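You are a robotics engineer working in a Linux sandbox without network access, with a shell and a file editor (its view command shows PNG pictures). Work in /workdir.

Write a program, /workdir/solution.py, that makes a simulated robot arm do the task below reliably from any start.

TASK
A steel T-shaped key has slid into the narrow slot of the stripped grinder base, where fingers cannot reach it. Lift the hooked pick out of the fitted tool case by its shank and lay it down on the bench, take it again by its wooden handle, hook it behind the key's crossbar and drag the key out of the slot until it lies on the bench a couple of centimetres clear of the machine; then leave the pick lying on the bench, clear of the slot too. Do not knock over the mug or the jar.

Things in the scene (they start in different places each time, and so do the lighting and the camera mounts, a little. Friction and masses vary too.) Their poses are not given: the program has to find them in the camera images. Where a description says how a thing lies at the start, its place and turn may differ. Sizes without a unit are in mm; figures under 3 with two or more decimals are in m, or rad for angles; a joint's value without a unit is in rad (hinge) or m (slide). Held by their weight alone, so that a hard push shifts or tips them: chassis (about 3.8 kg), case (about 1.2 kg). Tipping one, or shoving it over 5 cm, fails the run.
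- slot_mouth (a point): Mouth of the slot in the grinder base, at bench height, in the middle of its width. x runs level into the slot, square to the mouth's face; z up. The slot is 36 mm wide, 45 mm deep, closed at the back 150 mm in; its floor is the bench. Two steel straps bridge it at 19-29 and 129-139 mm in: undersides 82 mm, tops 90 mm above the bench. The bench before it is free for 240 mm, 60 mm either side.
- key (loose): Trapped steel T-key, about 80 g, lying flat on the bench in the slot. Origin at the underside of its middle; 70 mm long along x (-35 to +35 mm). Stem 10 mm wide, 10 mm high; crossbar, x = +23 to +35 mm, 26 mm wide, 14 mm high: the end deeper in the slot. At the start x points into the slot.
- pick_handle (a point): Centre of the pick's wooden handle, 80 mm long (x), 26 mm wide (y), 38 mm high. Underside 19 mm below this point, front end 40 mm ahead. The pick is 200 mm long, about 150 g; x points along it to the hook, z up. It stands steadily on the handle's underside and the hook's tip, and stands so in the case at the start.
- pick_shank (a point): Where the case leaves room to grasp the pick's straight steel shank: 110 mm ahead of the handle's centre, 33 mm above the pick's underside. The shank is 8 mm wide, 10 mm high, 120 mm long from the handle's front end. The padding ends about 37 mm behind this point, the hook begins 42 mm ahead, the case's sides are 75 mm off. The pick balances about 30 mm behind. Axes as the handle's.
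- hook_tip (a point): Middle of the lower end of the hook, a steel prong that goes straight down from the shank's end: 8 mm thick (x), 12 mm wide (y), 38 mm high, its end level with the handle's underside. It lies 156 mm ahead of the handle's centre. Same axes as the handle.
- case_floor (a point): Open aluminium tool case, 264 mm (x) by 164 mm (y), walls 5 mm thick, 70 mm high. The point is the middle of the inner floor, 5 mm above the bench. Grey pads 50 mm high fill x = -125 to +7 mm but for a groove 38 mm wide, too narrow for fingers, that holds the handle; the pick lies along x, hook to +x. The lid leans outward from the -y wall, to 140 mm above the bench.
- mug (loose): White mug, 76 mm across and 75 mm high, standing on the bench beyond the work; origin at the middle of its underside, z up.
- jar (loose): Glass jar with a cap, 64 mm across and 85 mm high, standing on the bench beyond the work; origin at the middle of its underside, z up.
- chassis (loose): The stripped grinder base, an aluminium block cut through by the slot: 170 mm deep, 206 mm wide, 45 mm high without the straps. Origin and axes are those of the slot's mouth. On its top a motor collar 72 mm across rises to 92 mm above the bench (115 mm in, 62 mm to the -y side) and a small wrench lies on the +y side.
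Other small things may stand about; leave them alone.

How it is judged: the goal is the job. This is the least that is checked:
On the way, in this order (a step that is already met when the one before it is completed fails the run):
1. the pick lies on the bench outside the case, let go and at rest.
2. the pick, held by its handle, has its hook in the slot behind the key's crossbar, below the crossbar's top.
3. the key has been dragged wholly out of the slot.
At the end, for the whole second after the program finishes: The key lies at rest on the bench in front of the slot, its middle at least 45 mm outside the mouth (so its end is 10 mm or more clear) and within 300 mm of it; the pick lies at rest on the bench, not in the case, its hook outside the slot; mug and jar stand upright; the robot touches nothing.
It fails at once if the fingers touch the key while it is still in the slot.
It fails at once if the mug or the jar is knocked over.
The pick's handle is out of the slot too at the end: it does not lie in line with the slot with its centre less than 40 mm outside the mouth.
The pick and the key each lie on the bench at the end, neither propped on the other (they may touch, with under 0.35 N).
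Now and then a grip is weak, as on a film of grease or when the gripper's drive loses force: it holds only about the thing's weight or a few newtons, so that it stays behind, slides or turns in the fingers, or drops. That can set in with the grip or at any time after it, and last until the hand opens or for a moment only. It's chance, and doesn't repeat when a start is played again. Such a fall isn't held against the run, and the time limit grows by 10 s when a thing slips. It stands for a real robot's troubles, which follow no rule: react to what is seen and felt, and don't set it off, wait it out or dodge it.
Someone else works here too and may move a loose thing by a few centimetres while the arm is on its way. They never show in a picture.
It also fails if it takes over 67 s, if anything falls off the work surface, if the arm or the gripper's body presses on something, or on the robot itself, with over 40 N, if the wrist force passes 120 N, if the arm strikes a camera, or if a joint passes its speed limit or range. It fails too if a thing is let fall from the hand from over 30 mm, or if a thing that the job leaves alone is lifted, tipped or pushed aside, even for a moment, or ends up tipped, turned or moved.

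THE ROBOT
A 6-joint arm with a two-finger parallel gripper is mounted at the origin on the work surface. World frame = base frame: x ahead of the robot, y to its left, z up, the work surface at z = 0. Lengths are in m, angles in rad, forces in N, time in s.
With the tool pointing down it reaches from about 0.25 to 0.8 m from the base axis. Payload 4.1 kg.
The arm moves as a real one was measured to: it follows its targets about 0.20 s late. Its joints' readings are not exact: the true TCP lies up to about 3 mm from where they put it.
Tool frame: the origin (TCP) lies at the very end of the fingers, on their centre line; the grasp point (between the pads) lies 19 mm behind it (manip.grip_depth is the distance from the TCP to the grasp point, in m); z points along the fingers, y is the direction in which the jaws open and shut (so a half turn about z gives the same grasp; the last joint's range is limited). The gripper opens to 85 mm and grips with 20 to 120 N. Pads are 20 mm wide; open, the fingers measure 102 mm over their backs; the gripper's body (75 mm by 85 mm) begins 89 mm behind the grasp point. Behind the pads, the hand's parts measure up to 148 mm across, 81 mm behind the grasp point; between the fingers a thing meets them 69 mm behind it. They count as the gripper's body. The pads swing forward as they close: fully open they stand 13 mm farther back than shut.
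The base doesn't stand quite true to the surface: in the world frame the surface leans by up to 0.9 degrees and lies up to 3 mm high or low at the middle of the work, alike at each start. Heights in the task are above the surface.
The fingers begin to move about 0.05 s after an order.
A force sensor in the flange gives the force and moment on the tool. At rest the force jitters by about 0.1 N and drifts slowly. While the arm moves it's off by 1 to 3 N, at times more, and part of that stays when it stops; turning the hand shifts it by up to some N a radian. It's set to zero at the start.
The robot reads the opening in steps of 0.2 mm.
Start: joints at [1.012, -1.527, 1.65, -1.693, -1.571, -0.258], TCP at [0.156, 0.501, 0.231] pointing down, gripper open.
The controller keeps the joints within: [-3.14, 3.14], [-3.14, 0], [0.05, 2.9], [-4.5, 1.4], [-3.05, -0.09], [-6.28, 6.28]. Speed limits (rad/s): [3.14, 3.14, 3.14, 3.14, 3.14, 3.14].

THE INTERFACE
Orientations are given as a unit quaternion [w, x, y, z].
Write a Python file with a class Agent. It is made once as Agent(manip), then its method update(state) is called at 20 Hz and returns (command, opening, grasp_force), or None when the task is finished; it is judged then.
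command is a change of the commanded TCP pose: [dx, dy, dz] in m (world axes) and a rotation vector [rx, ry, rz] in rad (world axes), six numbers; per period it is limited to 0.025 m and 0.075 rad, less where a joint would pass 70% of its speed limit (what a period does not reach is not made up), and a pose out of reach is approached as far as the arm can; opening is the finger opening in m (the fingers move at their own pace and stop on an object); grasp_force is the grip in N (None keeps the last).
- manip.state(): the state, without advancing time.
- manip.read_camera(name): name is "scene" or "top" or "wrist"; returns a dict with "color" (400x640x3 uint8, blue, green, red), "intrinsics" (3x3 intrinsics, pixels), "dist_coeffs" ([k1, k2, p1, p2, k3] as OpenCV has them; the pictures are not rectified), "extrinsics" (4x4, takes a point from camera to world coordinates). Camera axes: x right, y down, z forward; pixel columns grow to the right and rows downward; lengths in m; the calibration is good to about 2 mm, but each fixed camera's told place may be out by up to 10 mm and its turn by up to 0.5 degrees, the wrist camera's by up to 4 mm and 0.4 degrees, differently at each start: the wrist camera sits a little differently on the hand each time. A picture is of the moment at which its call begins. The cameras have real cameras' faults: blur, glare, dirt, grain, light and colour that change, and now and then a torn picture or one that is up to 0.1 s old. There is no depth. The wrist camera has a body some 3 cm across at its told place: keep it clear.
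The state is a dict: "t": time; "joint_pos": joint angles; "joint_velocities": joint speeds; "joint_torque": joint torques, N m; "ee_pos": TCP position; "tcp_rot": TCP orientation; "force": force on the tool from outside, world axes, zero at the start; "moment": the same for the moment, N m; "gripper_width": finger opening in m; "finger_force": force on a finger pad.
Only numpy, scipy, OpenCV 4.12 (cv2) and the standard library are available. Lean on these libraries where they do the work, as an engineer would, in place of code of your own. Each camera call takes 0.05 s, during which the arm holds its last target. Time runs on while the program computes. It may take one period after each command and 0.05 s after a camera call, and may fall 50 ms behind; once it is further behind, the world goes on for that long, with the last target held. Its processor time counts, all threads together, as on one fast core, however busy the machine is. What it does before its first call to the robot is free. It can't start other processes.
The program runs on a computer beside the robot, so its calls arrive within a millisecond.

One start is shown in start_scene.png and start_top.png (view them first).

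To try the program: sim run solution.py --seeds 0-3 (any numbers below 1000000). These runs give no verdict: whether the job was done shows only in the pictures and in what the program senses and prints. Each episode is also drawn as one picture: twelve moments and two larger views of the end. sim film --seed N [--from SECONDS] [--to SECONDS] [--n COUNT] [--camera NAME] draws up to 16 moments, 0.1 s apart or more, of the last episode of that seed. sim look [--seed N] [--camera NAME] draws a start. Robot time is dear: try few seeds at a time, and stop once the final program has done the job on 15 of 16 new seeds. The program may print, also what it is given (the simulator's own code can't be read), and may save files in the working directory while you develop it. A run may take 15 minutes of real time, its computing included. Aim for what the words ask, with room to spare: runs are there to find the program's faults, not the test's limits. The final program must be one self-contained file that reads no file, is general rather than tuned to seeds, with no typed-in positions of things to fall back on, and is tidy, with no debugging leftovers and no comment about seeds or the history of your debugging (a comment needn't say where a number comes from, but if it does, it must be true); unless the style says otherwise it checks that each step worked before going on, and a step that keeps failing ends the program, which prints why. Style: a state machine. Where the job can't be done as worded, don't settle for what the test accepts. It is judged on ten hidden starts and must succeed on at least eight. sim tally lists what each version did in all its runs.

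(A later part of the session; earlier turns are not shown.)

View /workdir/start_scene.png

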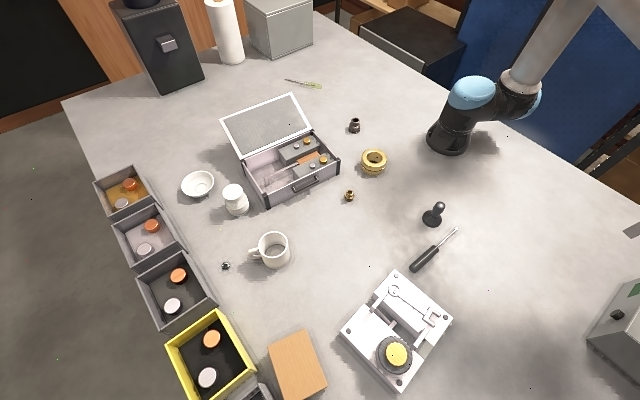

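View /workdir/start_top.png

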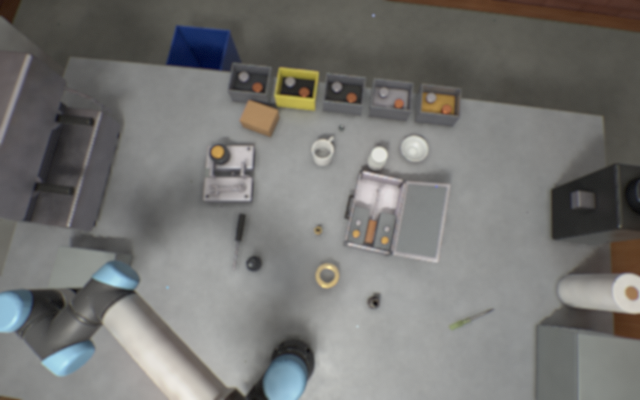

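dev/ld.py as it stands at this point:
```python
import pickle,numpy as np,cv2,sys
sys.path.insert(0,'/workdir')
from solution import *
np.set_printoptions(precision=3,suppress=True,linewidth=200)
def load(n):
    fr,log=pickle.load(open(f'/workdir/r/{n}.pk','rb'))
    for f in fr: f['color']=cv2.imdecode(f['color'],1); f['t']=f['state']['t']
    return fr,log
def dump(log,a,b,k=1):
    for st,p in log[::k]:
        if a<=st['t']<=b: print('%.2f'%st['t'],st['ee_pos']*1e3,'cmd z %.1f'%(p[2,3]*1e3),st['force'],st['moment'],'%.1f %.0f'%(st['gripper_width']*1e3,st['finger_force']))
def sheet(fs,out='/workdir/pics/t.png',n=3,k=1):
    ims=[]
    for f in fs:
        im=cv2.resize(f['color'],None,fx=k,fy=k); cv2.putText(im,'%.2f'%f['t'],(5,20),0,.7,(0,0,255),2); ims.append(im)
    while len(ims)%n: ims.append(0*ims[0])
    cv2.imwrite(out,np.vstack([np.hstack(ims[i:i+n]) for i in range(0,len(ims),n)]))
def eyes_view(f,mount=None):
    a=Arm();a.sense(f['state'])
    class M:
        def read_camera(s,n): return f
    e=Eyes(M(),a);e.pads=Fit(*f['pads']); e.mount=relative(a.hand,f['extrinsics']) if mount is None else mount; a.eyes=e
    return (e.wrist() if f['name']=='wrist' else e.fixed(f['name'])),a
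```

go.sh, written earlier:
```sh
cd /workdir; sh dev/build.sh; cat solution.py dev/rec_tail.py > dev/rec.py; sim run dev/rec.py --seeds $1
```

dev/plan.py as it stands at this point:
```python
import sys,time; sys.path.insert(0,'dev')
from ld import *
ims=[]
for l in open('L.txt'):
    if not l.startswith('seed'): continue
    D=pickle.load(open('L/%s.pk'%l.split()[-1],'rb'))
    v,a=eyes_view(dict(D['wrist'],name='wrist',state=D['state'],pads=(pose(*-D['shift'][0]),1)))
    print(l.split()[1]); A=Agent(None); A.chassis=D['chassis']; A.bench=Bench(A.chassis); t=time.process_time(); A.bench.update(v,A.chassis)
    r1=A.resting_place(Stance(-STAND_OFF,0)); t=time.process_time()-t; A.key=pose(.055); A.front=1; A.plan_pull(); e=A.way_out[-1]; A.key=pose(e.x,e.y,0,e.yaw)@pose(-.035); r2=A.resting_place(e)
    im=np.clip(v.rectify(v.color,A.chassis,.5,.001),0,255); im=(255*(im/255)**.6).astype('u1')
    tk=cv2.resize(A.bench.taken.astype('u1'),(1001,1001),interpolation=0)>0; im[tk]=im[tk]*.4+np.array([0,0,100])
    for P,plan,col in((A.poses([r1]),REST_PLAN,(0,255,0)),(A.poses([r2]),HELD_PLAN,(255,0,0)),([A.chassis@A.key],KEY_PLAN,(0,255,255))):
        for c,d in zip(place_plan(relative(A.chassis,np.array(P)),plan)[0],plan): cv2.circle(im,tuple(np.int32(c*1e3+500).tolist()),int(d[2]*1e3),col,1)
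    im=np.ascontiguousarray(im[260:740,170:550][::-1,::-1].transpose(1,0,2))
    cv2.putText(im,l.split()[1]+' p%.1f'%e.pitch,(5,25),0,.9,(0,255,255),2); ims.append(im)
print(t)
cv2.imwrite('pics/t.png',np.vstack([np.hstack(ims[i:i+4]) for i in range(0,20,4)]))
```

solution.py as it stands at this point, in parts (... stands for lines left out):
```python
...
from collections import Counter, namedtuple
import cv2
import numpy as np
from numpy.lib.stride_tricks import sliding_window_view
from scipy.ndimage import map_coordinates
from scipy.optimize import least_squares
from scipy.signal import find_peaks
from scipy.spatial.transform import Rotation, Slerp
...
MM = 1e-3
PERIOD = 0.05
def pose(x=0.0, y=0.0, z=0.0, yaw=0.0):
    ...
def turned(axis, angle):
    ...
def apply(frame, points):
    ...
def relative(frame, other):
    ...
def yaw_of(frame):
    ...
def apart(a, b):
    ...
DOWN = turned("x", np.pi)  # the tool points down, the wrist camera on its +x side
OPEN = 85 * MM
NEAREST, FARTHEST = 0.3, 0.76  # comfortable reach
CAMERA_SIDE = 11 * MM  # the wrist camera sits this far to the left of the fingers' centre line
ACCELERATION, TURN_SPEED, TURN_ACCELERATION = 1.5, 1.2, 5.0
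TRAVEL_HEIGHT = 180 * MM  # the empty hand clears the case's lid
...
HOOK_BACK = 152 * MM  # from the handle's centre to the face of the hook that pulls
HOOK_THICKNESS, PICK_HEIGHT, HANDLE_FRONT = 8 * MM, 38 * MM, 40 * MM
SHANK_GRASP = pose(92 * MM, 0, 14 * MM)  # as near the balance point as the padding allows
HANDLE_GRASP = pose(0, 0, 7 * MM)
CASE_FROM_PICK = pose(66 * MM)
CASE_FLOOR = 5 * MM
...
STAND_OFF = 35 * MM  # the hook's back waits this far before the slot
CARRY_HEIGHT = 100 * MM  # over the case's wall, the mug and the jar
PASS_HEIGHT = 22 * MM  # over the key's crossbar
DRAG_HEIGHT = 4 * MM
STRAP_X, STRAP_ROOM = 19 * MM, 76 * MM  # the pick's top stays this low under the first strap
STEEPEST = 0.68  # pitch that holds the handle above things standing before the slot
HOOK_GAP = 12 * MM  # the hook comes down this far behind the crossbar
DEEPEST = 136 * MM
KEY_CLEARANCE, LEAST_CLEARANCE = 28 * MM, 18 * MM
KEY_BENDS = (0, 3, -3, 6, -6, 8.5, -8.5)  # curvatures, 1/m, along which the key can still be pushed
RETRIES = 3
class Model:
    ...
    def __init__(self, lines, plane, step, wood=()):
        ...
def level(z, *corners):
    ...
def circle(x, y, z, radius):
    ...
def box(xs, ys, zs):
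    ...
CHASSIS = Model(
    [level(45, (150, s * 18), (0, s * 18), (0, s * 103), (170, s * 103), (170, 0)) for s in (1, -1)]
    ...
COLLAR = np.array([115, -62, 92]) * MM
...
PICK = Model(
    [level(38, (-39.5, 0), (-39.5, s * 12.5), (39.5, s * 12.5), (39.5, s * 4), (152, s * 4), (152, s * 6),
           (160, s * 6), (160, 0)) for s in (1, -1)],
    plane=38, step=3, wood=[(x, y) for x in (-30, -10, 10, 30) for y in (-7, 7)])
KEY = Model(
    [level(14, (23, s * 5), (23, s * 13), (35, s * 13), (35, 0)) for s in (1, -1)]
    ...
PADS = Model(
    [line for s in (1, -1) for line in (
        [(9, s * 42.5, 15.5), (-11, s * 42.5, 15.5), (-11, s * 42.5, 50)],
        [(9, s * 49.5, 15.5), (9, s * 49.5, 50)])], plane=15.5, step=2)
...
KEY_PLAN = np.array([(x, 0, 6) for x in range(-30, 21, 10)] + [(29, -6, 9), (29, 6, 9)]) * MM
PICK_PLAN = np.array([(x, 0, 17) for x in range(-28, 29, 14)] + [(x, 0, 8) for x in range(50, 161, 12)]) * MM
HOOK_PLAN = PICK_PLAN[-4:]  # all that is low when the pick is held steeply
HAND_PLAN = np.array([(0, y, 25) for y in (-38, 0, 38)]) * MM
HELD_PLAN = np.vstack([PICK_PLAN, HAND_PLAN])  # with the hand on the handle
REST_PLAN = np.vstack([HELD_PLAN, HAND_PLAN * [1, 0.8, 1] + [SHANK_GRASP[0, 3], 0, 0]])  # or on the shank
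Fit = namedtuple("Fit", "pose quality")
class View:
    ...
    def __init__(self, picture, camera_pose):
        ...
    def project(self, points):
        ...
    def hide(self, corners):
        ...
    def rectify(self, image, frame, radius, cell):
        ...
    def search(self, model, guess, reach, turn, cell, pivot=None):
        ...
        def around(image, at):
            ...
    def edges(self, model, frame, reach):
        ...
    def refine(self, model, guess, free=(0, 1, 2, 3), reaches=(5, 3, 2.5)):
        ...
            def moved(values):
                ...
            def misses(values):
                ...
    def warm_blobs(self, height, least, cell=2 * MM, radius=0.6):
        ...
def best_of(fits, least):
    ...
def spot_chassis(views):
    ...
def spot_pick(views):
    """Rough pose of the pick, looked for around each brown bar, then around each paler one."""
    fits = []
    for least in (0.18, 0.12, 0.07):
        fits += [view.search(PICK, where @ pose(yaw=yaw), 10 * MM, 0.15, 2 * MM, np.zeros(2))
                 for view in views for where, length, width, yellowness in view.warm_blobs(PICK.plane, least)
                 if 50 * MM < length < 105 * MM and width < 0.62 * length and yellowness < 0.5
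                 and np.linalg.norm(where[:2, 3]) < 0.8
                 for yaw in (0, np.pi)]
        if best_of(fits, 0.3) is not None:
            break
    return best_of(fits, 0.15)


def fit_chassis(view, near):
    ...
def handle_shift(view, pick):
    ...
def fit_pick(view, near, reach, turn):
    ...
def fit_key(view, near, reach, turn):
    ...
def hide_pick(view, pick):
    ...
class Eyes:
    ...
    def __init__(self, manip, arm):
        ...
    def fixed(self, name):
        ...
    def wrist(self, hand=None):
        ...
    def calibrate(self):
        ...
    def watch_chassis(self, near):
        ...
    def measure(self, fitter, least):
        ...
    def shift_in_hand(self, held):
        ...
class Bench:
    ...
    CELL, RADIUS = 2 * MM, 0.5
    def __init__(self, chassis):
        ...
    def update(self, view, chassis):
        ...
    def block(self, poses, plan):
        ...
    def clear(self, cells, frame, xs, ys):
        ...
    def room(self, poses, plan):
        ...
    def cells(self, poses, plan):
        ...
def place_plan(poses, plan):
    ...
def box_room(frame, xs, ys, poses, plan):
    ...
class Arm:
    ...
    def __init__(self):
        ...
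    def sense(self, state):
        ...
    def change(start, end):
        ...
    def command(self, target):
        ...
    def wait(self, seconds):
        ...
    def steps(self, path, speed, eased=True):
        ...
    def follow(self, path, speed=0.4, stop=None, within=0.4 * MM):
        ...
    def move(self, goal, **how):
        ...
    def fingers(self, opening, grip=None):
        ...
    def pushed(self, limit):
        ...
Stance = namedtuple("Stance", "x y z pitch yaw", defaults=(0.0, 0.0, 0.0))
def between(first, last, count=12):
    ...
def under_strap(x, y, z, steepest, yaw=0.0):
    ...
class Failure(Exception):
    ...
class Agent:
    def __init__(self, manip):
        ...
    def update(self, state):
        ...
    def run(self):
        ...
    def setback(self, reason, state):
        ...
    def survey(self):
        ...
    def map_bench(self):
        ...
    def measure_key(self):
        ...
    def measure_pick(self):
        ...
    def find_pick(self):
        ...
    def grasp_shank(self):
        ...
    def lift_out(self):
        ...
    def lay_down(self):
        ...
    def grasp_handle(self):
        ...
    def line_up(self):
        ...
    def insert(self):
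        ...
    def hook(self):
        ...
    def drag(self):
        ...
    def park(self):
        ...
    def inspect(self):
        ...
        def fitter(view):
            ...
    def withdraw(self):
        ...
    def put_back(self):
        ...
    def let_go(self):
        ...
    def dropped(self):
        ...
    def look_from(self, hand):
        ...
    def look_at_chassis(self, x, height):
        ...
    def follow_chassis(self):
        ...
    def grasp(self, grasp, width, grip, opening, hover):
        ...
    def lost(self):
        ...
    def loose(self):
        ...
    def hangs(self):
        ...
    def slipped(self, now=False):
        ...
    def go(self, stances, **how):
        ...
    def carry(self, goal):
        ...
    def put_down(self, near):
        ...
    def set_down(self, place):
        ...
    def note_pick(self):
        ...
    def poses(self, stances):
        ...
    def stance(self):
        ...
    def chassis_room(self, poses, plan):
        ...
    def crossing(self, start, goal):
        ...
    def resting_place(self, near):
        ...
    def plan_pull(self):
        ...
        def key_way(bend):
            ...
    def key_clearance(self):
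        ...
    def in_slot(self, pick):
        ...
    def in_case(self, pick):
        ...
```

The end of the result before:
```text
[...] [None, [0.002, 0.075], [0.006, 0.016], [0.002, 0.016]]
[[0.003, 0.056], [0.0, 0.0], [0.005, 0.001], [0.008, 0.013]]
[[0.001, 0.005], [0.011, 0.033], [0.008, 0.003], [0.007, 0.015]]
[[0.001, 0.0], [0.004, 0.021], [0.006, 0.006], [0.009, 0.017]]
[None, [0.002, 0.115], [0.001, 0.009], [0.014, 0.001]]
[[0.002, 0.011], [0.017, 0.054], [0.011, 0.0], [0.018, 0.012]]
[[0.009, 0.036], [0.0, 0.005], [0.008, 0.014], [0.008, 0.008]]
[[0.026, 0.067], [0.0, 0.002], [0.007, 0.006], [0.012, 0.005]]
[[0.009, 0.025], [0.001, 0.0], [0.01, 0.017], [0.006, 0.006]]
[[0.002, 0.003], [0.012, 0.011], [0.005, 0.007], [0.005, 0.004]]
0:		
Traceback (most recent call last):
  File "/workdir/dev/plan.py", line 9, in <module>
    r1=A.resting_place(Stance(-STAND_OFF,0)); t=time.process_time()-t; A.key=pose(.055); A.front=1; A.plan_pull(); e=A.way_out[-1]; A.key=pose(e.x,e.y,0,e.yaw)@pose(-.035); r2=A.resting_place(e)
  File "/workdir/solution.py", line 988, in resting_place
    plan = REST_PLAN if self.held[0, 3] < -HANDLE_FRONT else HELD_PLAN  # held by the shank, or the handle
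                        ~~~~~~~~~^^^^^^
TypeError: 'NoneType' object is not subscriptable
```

```bash
cd /workdir; sed -i 's/A=Agent(None);/A=Agent(None); A.held=np.linalg.inv(SHANK_GRASP);/; s/A.front=1;/A.held=np.linalg.inv(HANDLE_GRASP);/' dev/plan.py; python3 dev/plan.py | paste - - - - | cut -f1,2,3 | cut -c1-170; wc -l solution.py; python3 - <<'E'
import sys,glob,time; sys.path.insert(0,'dev')
from ld import *
import solution
ob=solution.best_of
def b(f,l):
    if l==.15: print([(x.pose[:2,3].round(2).tolist(),round(float(x.quality),2)) for x in sorted(f,key=lambda x:-x.quality)[:4]])
    return ob(f,l)
solution.best_of=b
for fn in glob.glob('L/*.pk'):
    D=pickle.load(open(fn,'rb')); V=[View(D[n],D[n]['extrinsics']) for n in('scene','top')]; spot_pick(V)
D=pickle.load(open(glob.glob('L/*.pk')[3],'rb'));print(spot_pick([View(D['scene'],D['scene']['extrinsics'])]))
E
```

View /workdir/pics/t.png

```text
0:	rest [-0.069 -0.012  0.     0.    -1.44 ] 0.021000003814697264	pull [0.015 0.004 0.031 0.007 0.047 0.022 0.057] 0 0.68 0.102 0.0
1:	rest [-0.033  0.     0.     0.    -0.654] 0.02453799396753311	pull [0.075 0.07  0.077 0.074 0.09  0.078 0.091] 0 0.68 0.102 0.0
2:	rest [-0.033  0.     0.     0.     0.524] 0.024803847577293345	pull [0.047 0.057 0.041 0.075 0.046 0.086 0.058] 0 0.68 0.102 0.0
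3:	rest [-0.045  0.     0.     0.     0.393] 0.03418139964342117	pull [0.034 0.038 0.027 0.041 0.018 0.044 0.007] 0 0.68 0.102 0.0
4:	rest [-0.045  0.     0.     0.     0.131] 0.03258139359951019	pull [0.099 0.082 0.099 0.062 0.096 0.046 0.09 ] 0 0.0 0.102 0.0
5:	rest [-0.033 -0.012  0.     0.    -0.262] 0.016544195264577864	pull [0.065 0.045 0.073 0.026 0.077 0.009 0.081] 0 0.0 0.102 0.0
6:	rest [-0.045  0.     0.     0.     0.131] 0.035725590765476226	pull [0.096 0.075 0.099 0.057 0.088 0.038 0.067] 0 0.0 0.102 0.0
7:	rest [-0.045  0.     0.     0.     0.131] 0.03605133083175713	pull [0.099 0.099 0.087 0.096 0.077 0.09  0.076] 0 0.0 0.102 0.0
8:	rest [-0.057 -0.012  0.     0.     0.131] 0.015793795138597487	pull [ 0.058  0.066  0.04   0.056  0.019  0.044 -0.002] 0 0.68 0.102 0.0
9:	rest [-0.033  0.012  0.     0.     0.   ] 0.02014419287443161	pull [ 0.044  0.034  0.048  0.018  0.052 -0.003  0.055] 0 0.68 0.102 0.0
10:	rest [-0.033 -0.012  0.     0.    -0.785] 0.01657519581913948	pull [ 0.019  0.009  0.022 -0.004  0.026 -0.006  0.03 ] 0 0.68 0.102 0.0
11:	rest [-0.069 -0.132  0.     0.    -0.785] 0.028544193506240843	pull [-0.006 -0.003 -0.006  0.006 -0.006  0.008 -0.006] 8.5 0.68 0.102 0.0
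12:	rest [-0.045 -0.012  0.     0.     0.   ] 0.03599999999999995	pull [0.088 0.075 0.092 0.054 0.095 0.033 0.093] 0 0.0 0.102 0.0
13:	rest [-0.057  0.024  0.     0.     0.916] 0.041331795036792754	pull [0.086 0.088 0.082 0.096 0.089 0.091 0.096] 0 0.68 0.102 0.0
14:	rest [-0.045  0.     0.     0.     0.262] 0.03620444504226558	pull [0.099 0.099 0.099 0.09  0.085 0.068 0.064] 0 0.0 0.102 0.0
15:	rest [-0.045 -0.072  0.     0.    -0.916] 0.028937992632389067	pull [0.099 0.093 0.099 0.072 0.097 0.052 0.093] 0 0.68 0.102 0.0
16:	rest [-0.045  0.     0.     0.     0.262] 0.034937993615865706	pull [0.099 0.099 0.099 0.096 0.097 0.09  0.092] 0 0.0 0.102 0.0
17:	rest [-0.033 -0.012  0.     0.     0.262] 0.012562794983386992	pull [0.05  0.067 0.032 0.062 0.018 0.044 0.011] 0 0.68 0.102 0.0
18:	rest [-0.045  0.     0.     0.     0.262] 0.03620444504226558	pull [0.099 0.099 0.099 0.096 0.08  0.088 0.065] 0 0.0 0.102 0.0
19:	rest [-0.033  0.048  0.     0.     0.524] 0.012150397896766661	pull [0.057 0.043 0.06  0.022 0.046 0.001 0.033] 0 0.0 0.102 0.0
0.1673283690000016		
1040 solution.py
[([0.35, -0.34], 0.38), ([0.34, -0.36], 0.37), ([0.35, -0.34], 0.16), ([0.34, -0.36], 0.13)]
[([0.44, -0.2], 0.64), ([0.45, -0.2], 0.3), ([0.44, -0.2], 0.24), ([0.45, -0.21], 0.14)]
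[([0.37, -0.31], 0.45), ([0.37, -0.33], 0.41), ([0.37, -0.31], 0.16), ([0.37, -0.33], 0.15)]
[([0.44, -0.3], 0.34), ([0.44, -0.29], 0.17)]
[([0.4, -0.27], 0.56), ([0.4, -0.26], 0.34), ([0.4, -0.27], 0.19), ([0.38, -0.26], 0.09)]
[([0.42, -0.39], 0.52), ([0.41, -0.38], 0.31), ([0.42, -0.39], 0.12), ([0.41, -0.37], 0.11)]
[([0.48, -0.34], 0.48), ([0.49, -0.33], 0.4), ([0.49, -0.32], 0.17), ([0.48, -0.33], 0.13)]
[([0.47, -0.18], 0.6), ([0.46, -0.18], 0.35), ([0.47, -0.18], 0.22), ([0.46, -0.18], 0.19)]
[([0.46, -0.22], 0.59), ([0.45, -0.21], 0.33), ([0.46, -0.22], 0.25), ([0.45, -0.21], 0.19)]
[([0.32, -0.31], 0.31), ([0.32, -0.32], 0.28), ([0.32, -0.31], 0.16), ([0.32, -0.32], 0.09)]
[([0.37, -0.39], 0.36), ([0.37, -0.39], 0.19), ([0.34, -0.38], 0.08), ([0.34, -0.38], 0.06)]
[([0.35, -0.36], 0.44), ([0.35, -0.36], 0.44), ([0.35, -0.36], 0.2), ([0.34, -0.36], 0.07)]
[([0.46, -0.37], 0.38), ([0.47, -0.37], 0.37), ([0.47, -0.37], 0.2), ([0.46, -0.37], 0.09)]
[([0.46, -0.33], 0.56), ([0.46, -0.33], 0.35), ([0.46, -0.32], 0.2), ([0.46, -0.33], 0.18)]
[([0.39, -0.36], 0.36), ([0.39, -0.36], 0.16)]
[([0.41, -0.47], 0.57), ([0.4, -0.45], 0.51), ([0.4, -0.45], 0.19), ([0.41, -0.46], 0.17)]
[([0.42, -0.3], 0.41), ([0.41, -0.3], 0.18)]
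[([0.41, -0.27], 0.43), ([0.41, -0.27], 0.2)]
[([0.37, -0.42], 0.37), ([0.37, -0.41], 0.35), ([0.37, -0.41], 0.17), ([0.37, -0.42], 0.15)]
[([0.41, -0.2], 0.56), ([0.41, -0.19], 0.33), ([0.41, -0.19], 0.2), ([0.4, -0.2], 0.17)]
[([-0.2, 0.5], 0.37), ([-0.2, 0.5], 0.15)]
[[ 0.131  0.991  0.    -0.197]
 [-0.991  0.131  0.     0.503]
 [ 0.     0.     1.     0.   ]
 [ 0.     0.     0.     1.   ]]
```

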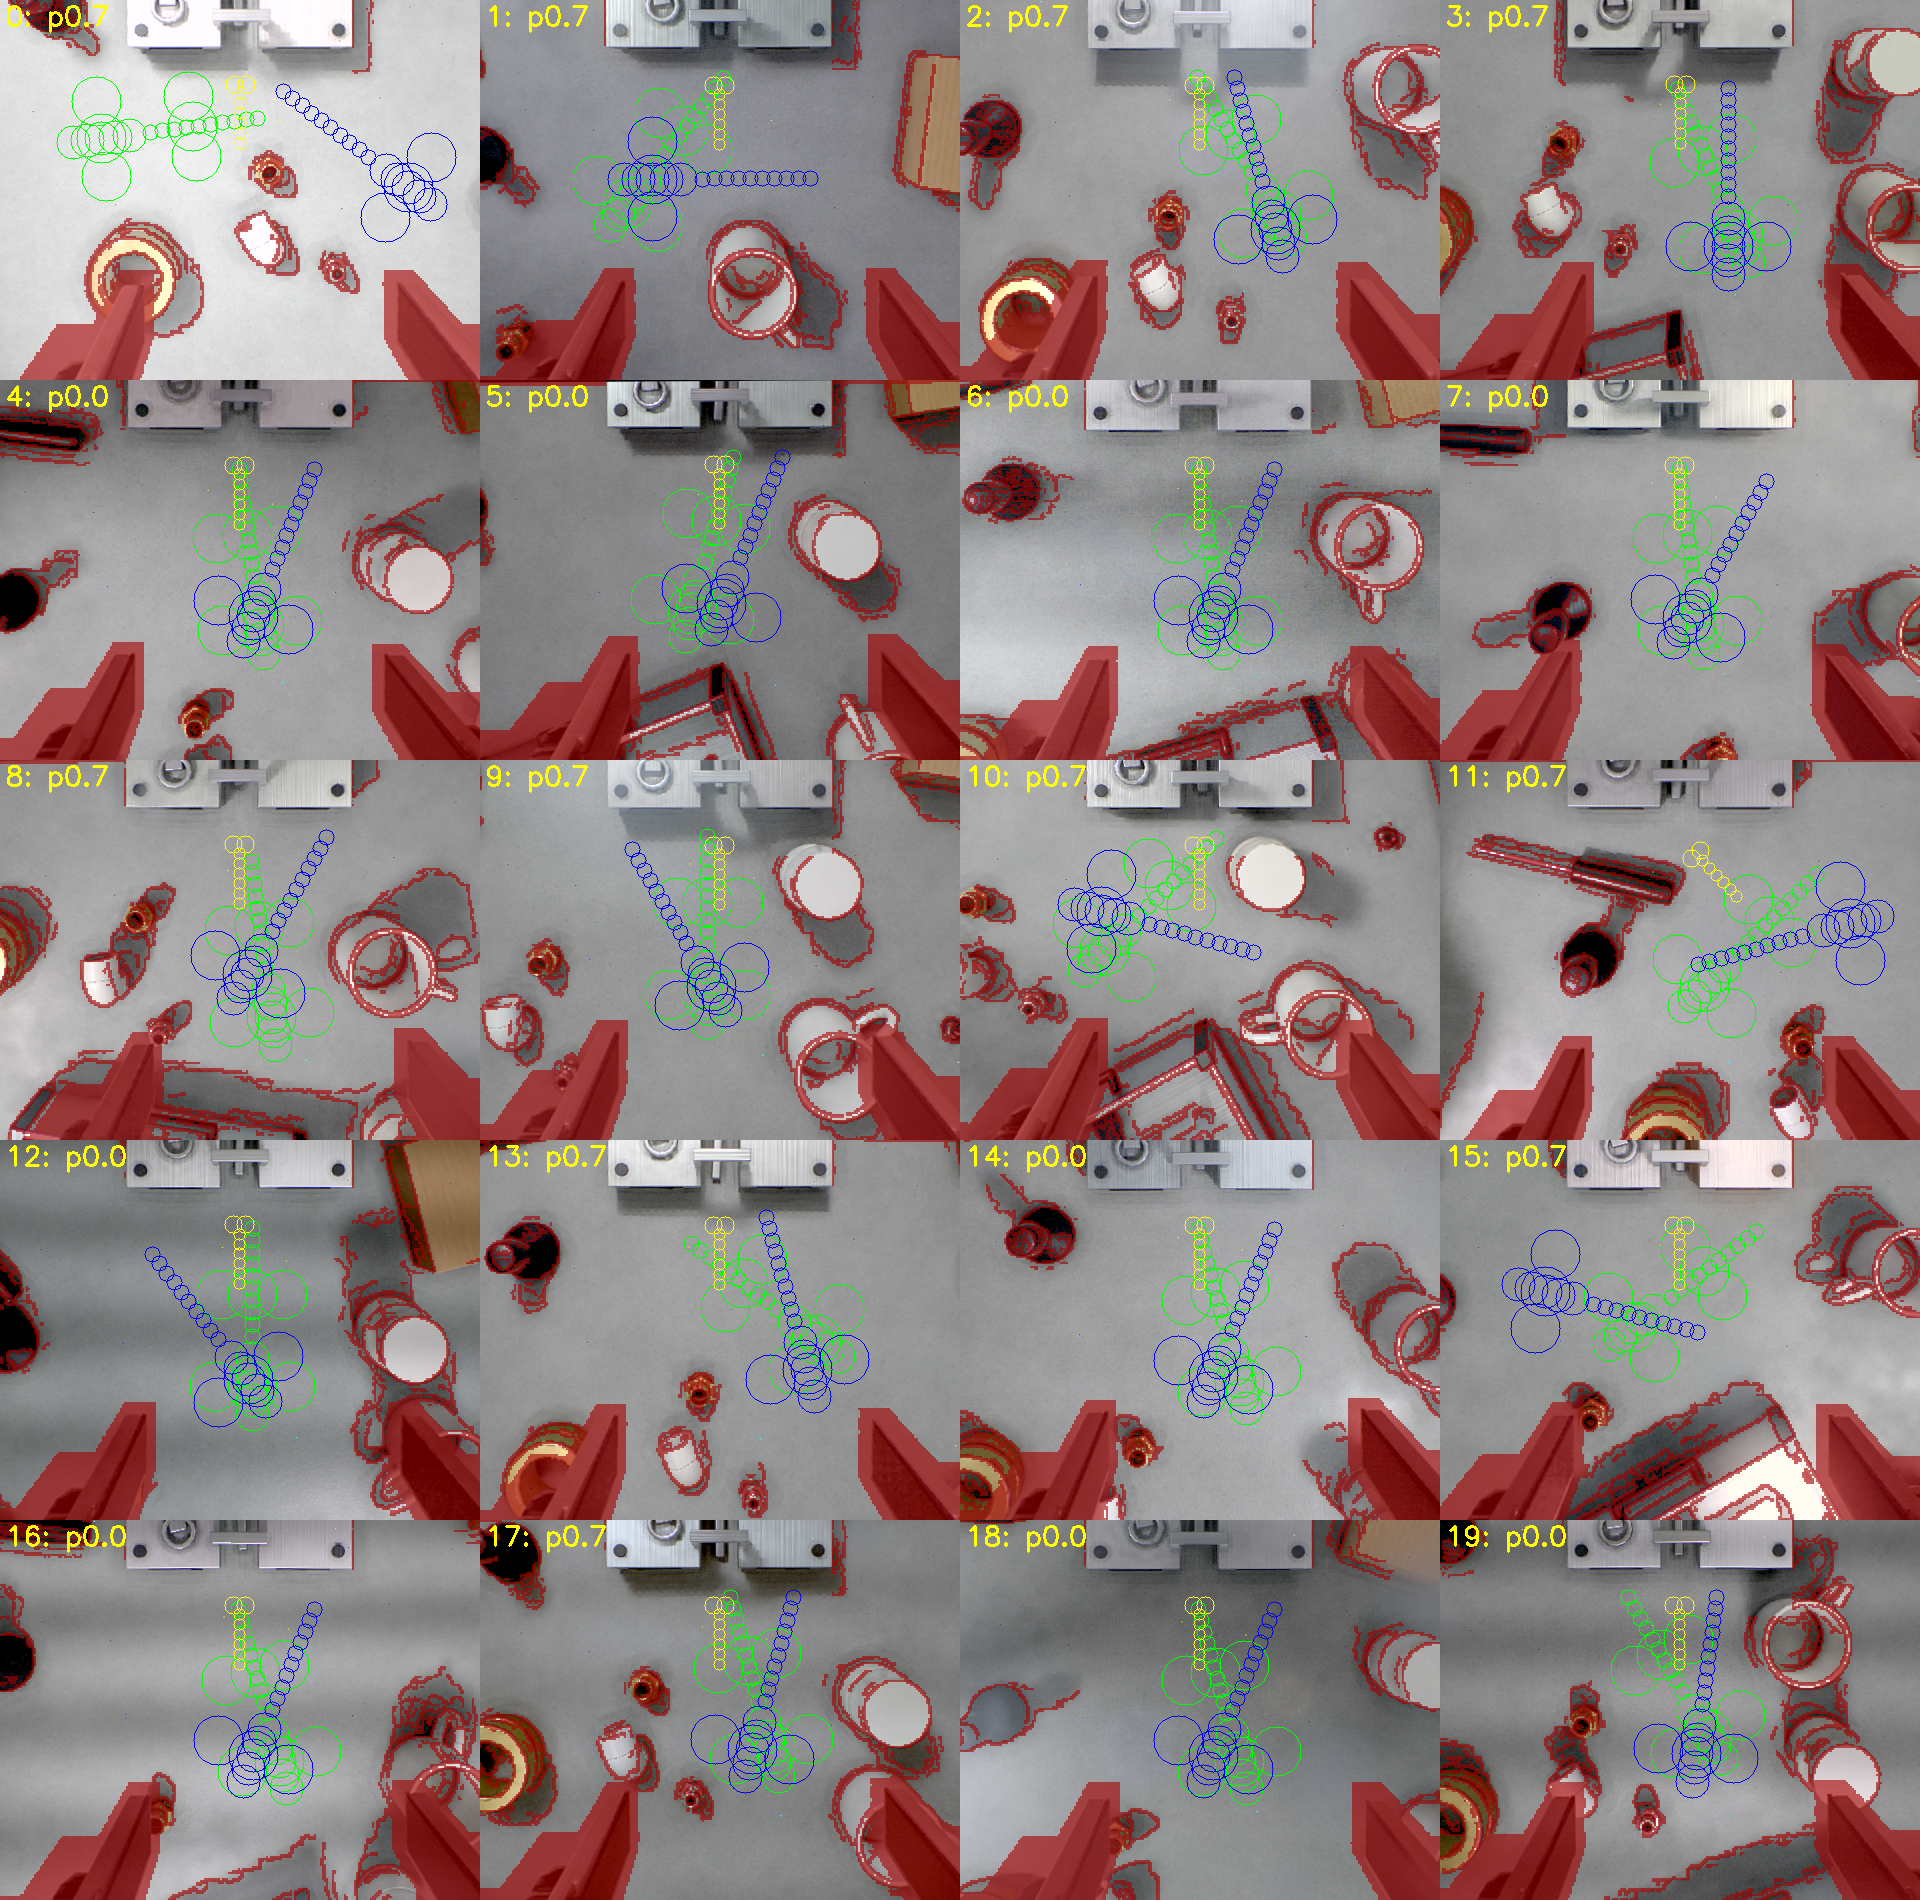

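```bash
cd /workdir; sed -i 's/and np.linalg.norm(where\[:2, 3\]) < 0.8/and where[0, 3] > 0.15 and np.linalg.norm(where[:2, 3]) < 0.8  # ahead and within reach/' dev/p2.py; sh dev/go.sh 20,21,24,25 | grep -v -e '  m \[' -e '^    rest' -e '^    watch 0' | cut -c1-170
```

```text
seed 20: ran (37.32 s, 0.62 s of it while the program computed)
  peaks (forces smoothed over 0.04 s; joint_speed as a share of its limit): {'wrist_N': 12.59, 'joint_speed': 0.41}; upsets: ['mug was moved 26 mm at 10.7 s']
  printed:
      0.0 s  survey
      0.1 s  map_bench
      2.7 s  measure_pick
      5.1 s  grasp_shank
      7.9 s  lift_out
    hangs 0.7708333333333334
      8.7 s  lay_down
    carry 0.1 0.0 [-0.045  0.     0.022  0.     0.393]
    touch True 1.4484916174942373
     13.6 s  measure_key
     15.5 s  measure_pick
     17.1 s  grasp_handle
     20.1 s  line_up
    pull [0.057 0.073 0.038 0.087 0.026 0.091 0.024] 0 0.68 0.09655217238221853 0.00046809337036895376
    carry 0.022 0.68 [-0.035  0.     0.022  0.68   0.   ]
     22.7 s  insert
    shift -0.0026000000000000814
    shift -0.0026000000000000814
     25.0 s  hook
    floor 0.5859404654494208
     26.9 s  drag
     28.8 s  park
    carry 0.022 0.68 [-0.045 -0.048  0.022  0.     0.131]
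    touch True 0.35834838202473374
     33.5 s  inspect
    Done: the key lies 31 mm clear of the machine.
    rec 297592 shift [0.3 -0.3 1.2 | 0.0] 0.8703703703703703 key [-66.1 -0.2 -0.0 | 0.3]
seed 21: ran (44.82 s, 0.77 s of it while the program computed)
  peaks (forces smoothed over 0.04 s; joint_speed as a share of its limit): {'wrist_N': 15.3, 'joint_speed': 0.45}
  printed:
      0.0 s  survey
      0.1 s  map_bench
      2.8 s  measure_pick
      4.9 s  grasp_shank
      7.6 s  lift_out
    hangs 0.875
      8.4 s  lay_down
    carry 0.1 0.0 [-0.045 -0.024  0.022  0.    -0.131]
    touch True 1.1396344868560055
     12.9 s  measure_key
     14.7 s  measure_pick
     16.2 s  grasp_handle
     19.3 s  line_up
    pull [0.099 0.089 0.09  0.069 0.077 0.049 0.07 ] 0 0.0 0.10030540345129471 -0.000673302283212296
    carry 0.022 0.0 [-0.035 -0.001  0.022  0.     0.   ]
     20.4 s  insert
     20.9 s  setback: the pick slipped or was stopped on its way in
     20.9 s  withdraw
     20.9 s  put_back
    carry 0.022 0.0 [-0.045  0.012  0.022  0.     0.131]
    touch True 3.3977448432031196
     23.3 s  measure_key
     25.4 s  measure_pick
     26.8 s  grasp_handle
     29.9 s  line_up
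    pull [0.099 0.092 0.089 0.071 0.075 0.052 0.068] 0 0.0 0.10038061249613632 -0.0006079462070755293
    carry 0.022 0.0 [-0.035 -0.001  0.022  0.     0.   ]
     31.1 s  insert
     33.0 s  hook
    floor 0.963725358725926
     34.8 s  drag
     37.0 s  park
    carry 0.022 0.0 [-0.069  0.084  0.022  0.     0.654]
    touch True 0.4311787535576773
     40.9 s  inspect
    Done: the key lies 27 mm clear of the machine.
    rec 324488 shift [2.2 -0.5 0.6 | 0.0] 0.7870370370370371 key [-62.0 1.6 -0.0 | -0.4]
seed 24: ran (39.43 s, 0.68 s of it while the program computed)
  peaks (forces smoothed over 0.04 s; joint_speed as a share of its limit): {'wrist_N': 17.58, 'joint_speed': 0.52}; upsets: ['mug was moved 35 mm at 5.7 s']
  printed:
      0.0 s  survey
      0.1 s  map_bench
      2.6 s  measure_pick
      4.9 s  grasp_shank
      7.7 s  lift_out
    hangs 0.6607142857142857
      8.5 s  lay_down
    carry 0.1 0.0 [-0.045  0.036  0.022  0.     0.785]
    touch True 2.1081983692364905
     13.8 s  measure_key
     15.9 s  measure_pick
     17.7 s  grasp_handle
     20.8 s  line_up
    pull [0.078 0.085 0.072 0.097 0.077 0.091 0.086] 0 0.68 0.10003245741217003 -0.0014595279630890627
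    carry 0.022 0.68 [-0.035 -0.001  0.022  0.68   0.   ]
     23.6 s  insert
     25.9 s  hook
    floor -0.7505119380544331
     27.9 s  drag
     29.8 s  park
    carry 0.022 0.68 [-0.105  0.072  0.022  0.     1.047]
    touch True 0.43017025619150734
     35.2 s  inspect
    Done: the key lies 30 mm clear of the machine.
    rec 291248 shift [3.9 2.9 -2.3 | 0.0] 0.8518518518518519 key [-64.8 -0.7 0.0 | -0.6]
seed 25: ran (37.97 s, 0.62 s of it while the program computed)
  peaks (forces smoothed over 0.04 s; joint_speed as a share of its limit): {'wrist_N': 14.52, 'joint_speed': 0.45}
  printed:
      0.0 s  survey
      0.1 s  map_bench
      3.1 s  measure_pick
      5.4 s  grasp_shank
      8.2 s  lift_out
    hangs 0.9183673469387755
      9.0 s  lay_down
    carry 0.1 0.0 [-0.033  0.096  0.022  0.     0.524]
    touch True 1.5666903486530015
     14.1 s  measure_key
     16.0 s  measure_pick
     17.6 s  grasp_handle
     20.6 s  line_up
    pull [0.062 0.055 0.065 0.043 0.068 0.029 0.069] 0 0.68 0.08929092693295702 0.00017459622340436354
    carry 0.022 0.68 [-0.035  0.     0.022  0.68   0.   ]
     23.3 s  insert
     25.4 s  hook
    floor -0.7811326815257195
     27.4 s  drag
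     29.3 s  park
    carry 0.022 0.68 [-0.033  0.096  0.022  0.     0.524]
    touch True 0.4479021611281628
     34.2 s  inspect
    Done: the key lies 29 mm clear of the machine.
    rec 292710 shift [-1.5 2.4 -0.3 | 0.0] 0.8148148148148148 key [-64.6 -0.6 -0.0 | -0.8]
seed 20 drawn, picture: /workdir/pics/film_53_20.png
seed 21 drawn, picture: /workdir/pics/film_53_21.png
seed 24 drawn, picture: /workdir/pics/film_53_24.png
seed 25 drawn, picture: /workdir/pics/film_53_25.png
4 run
```

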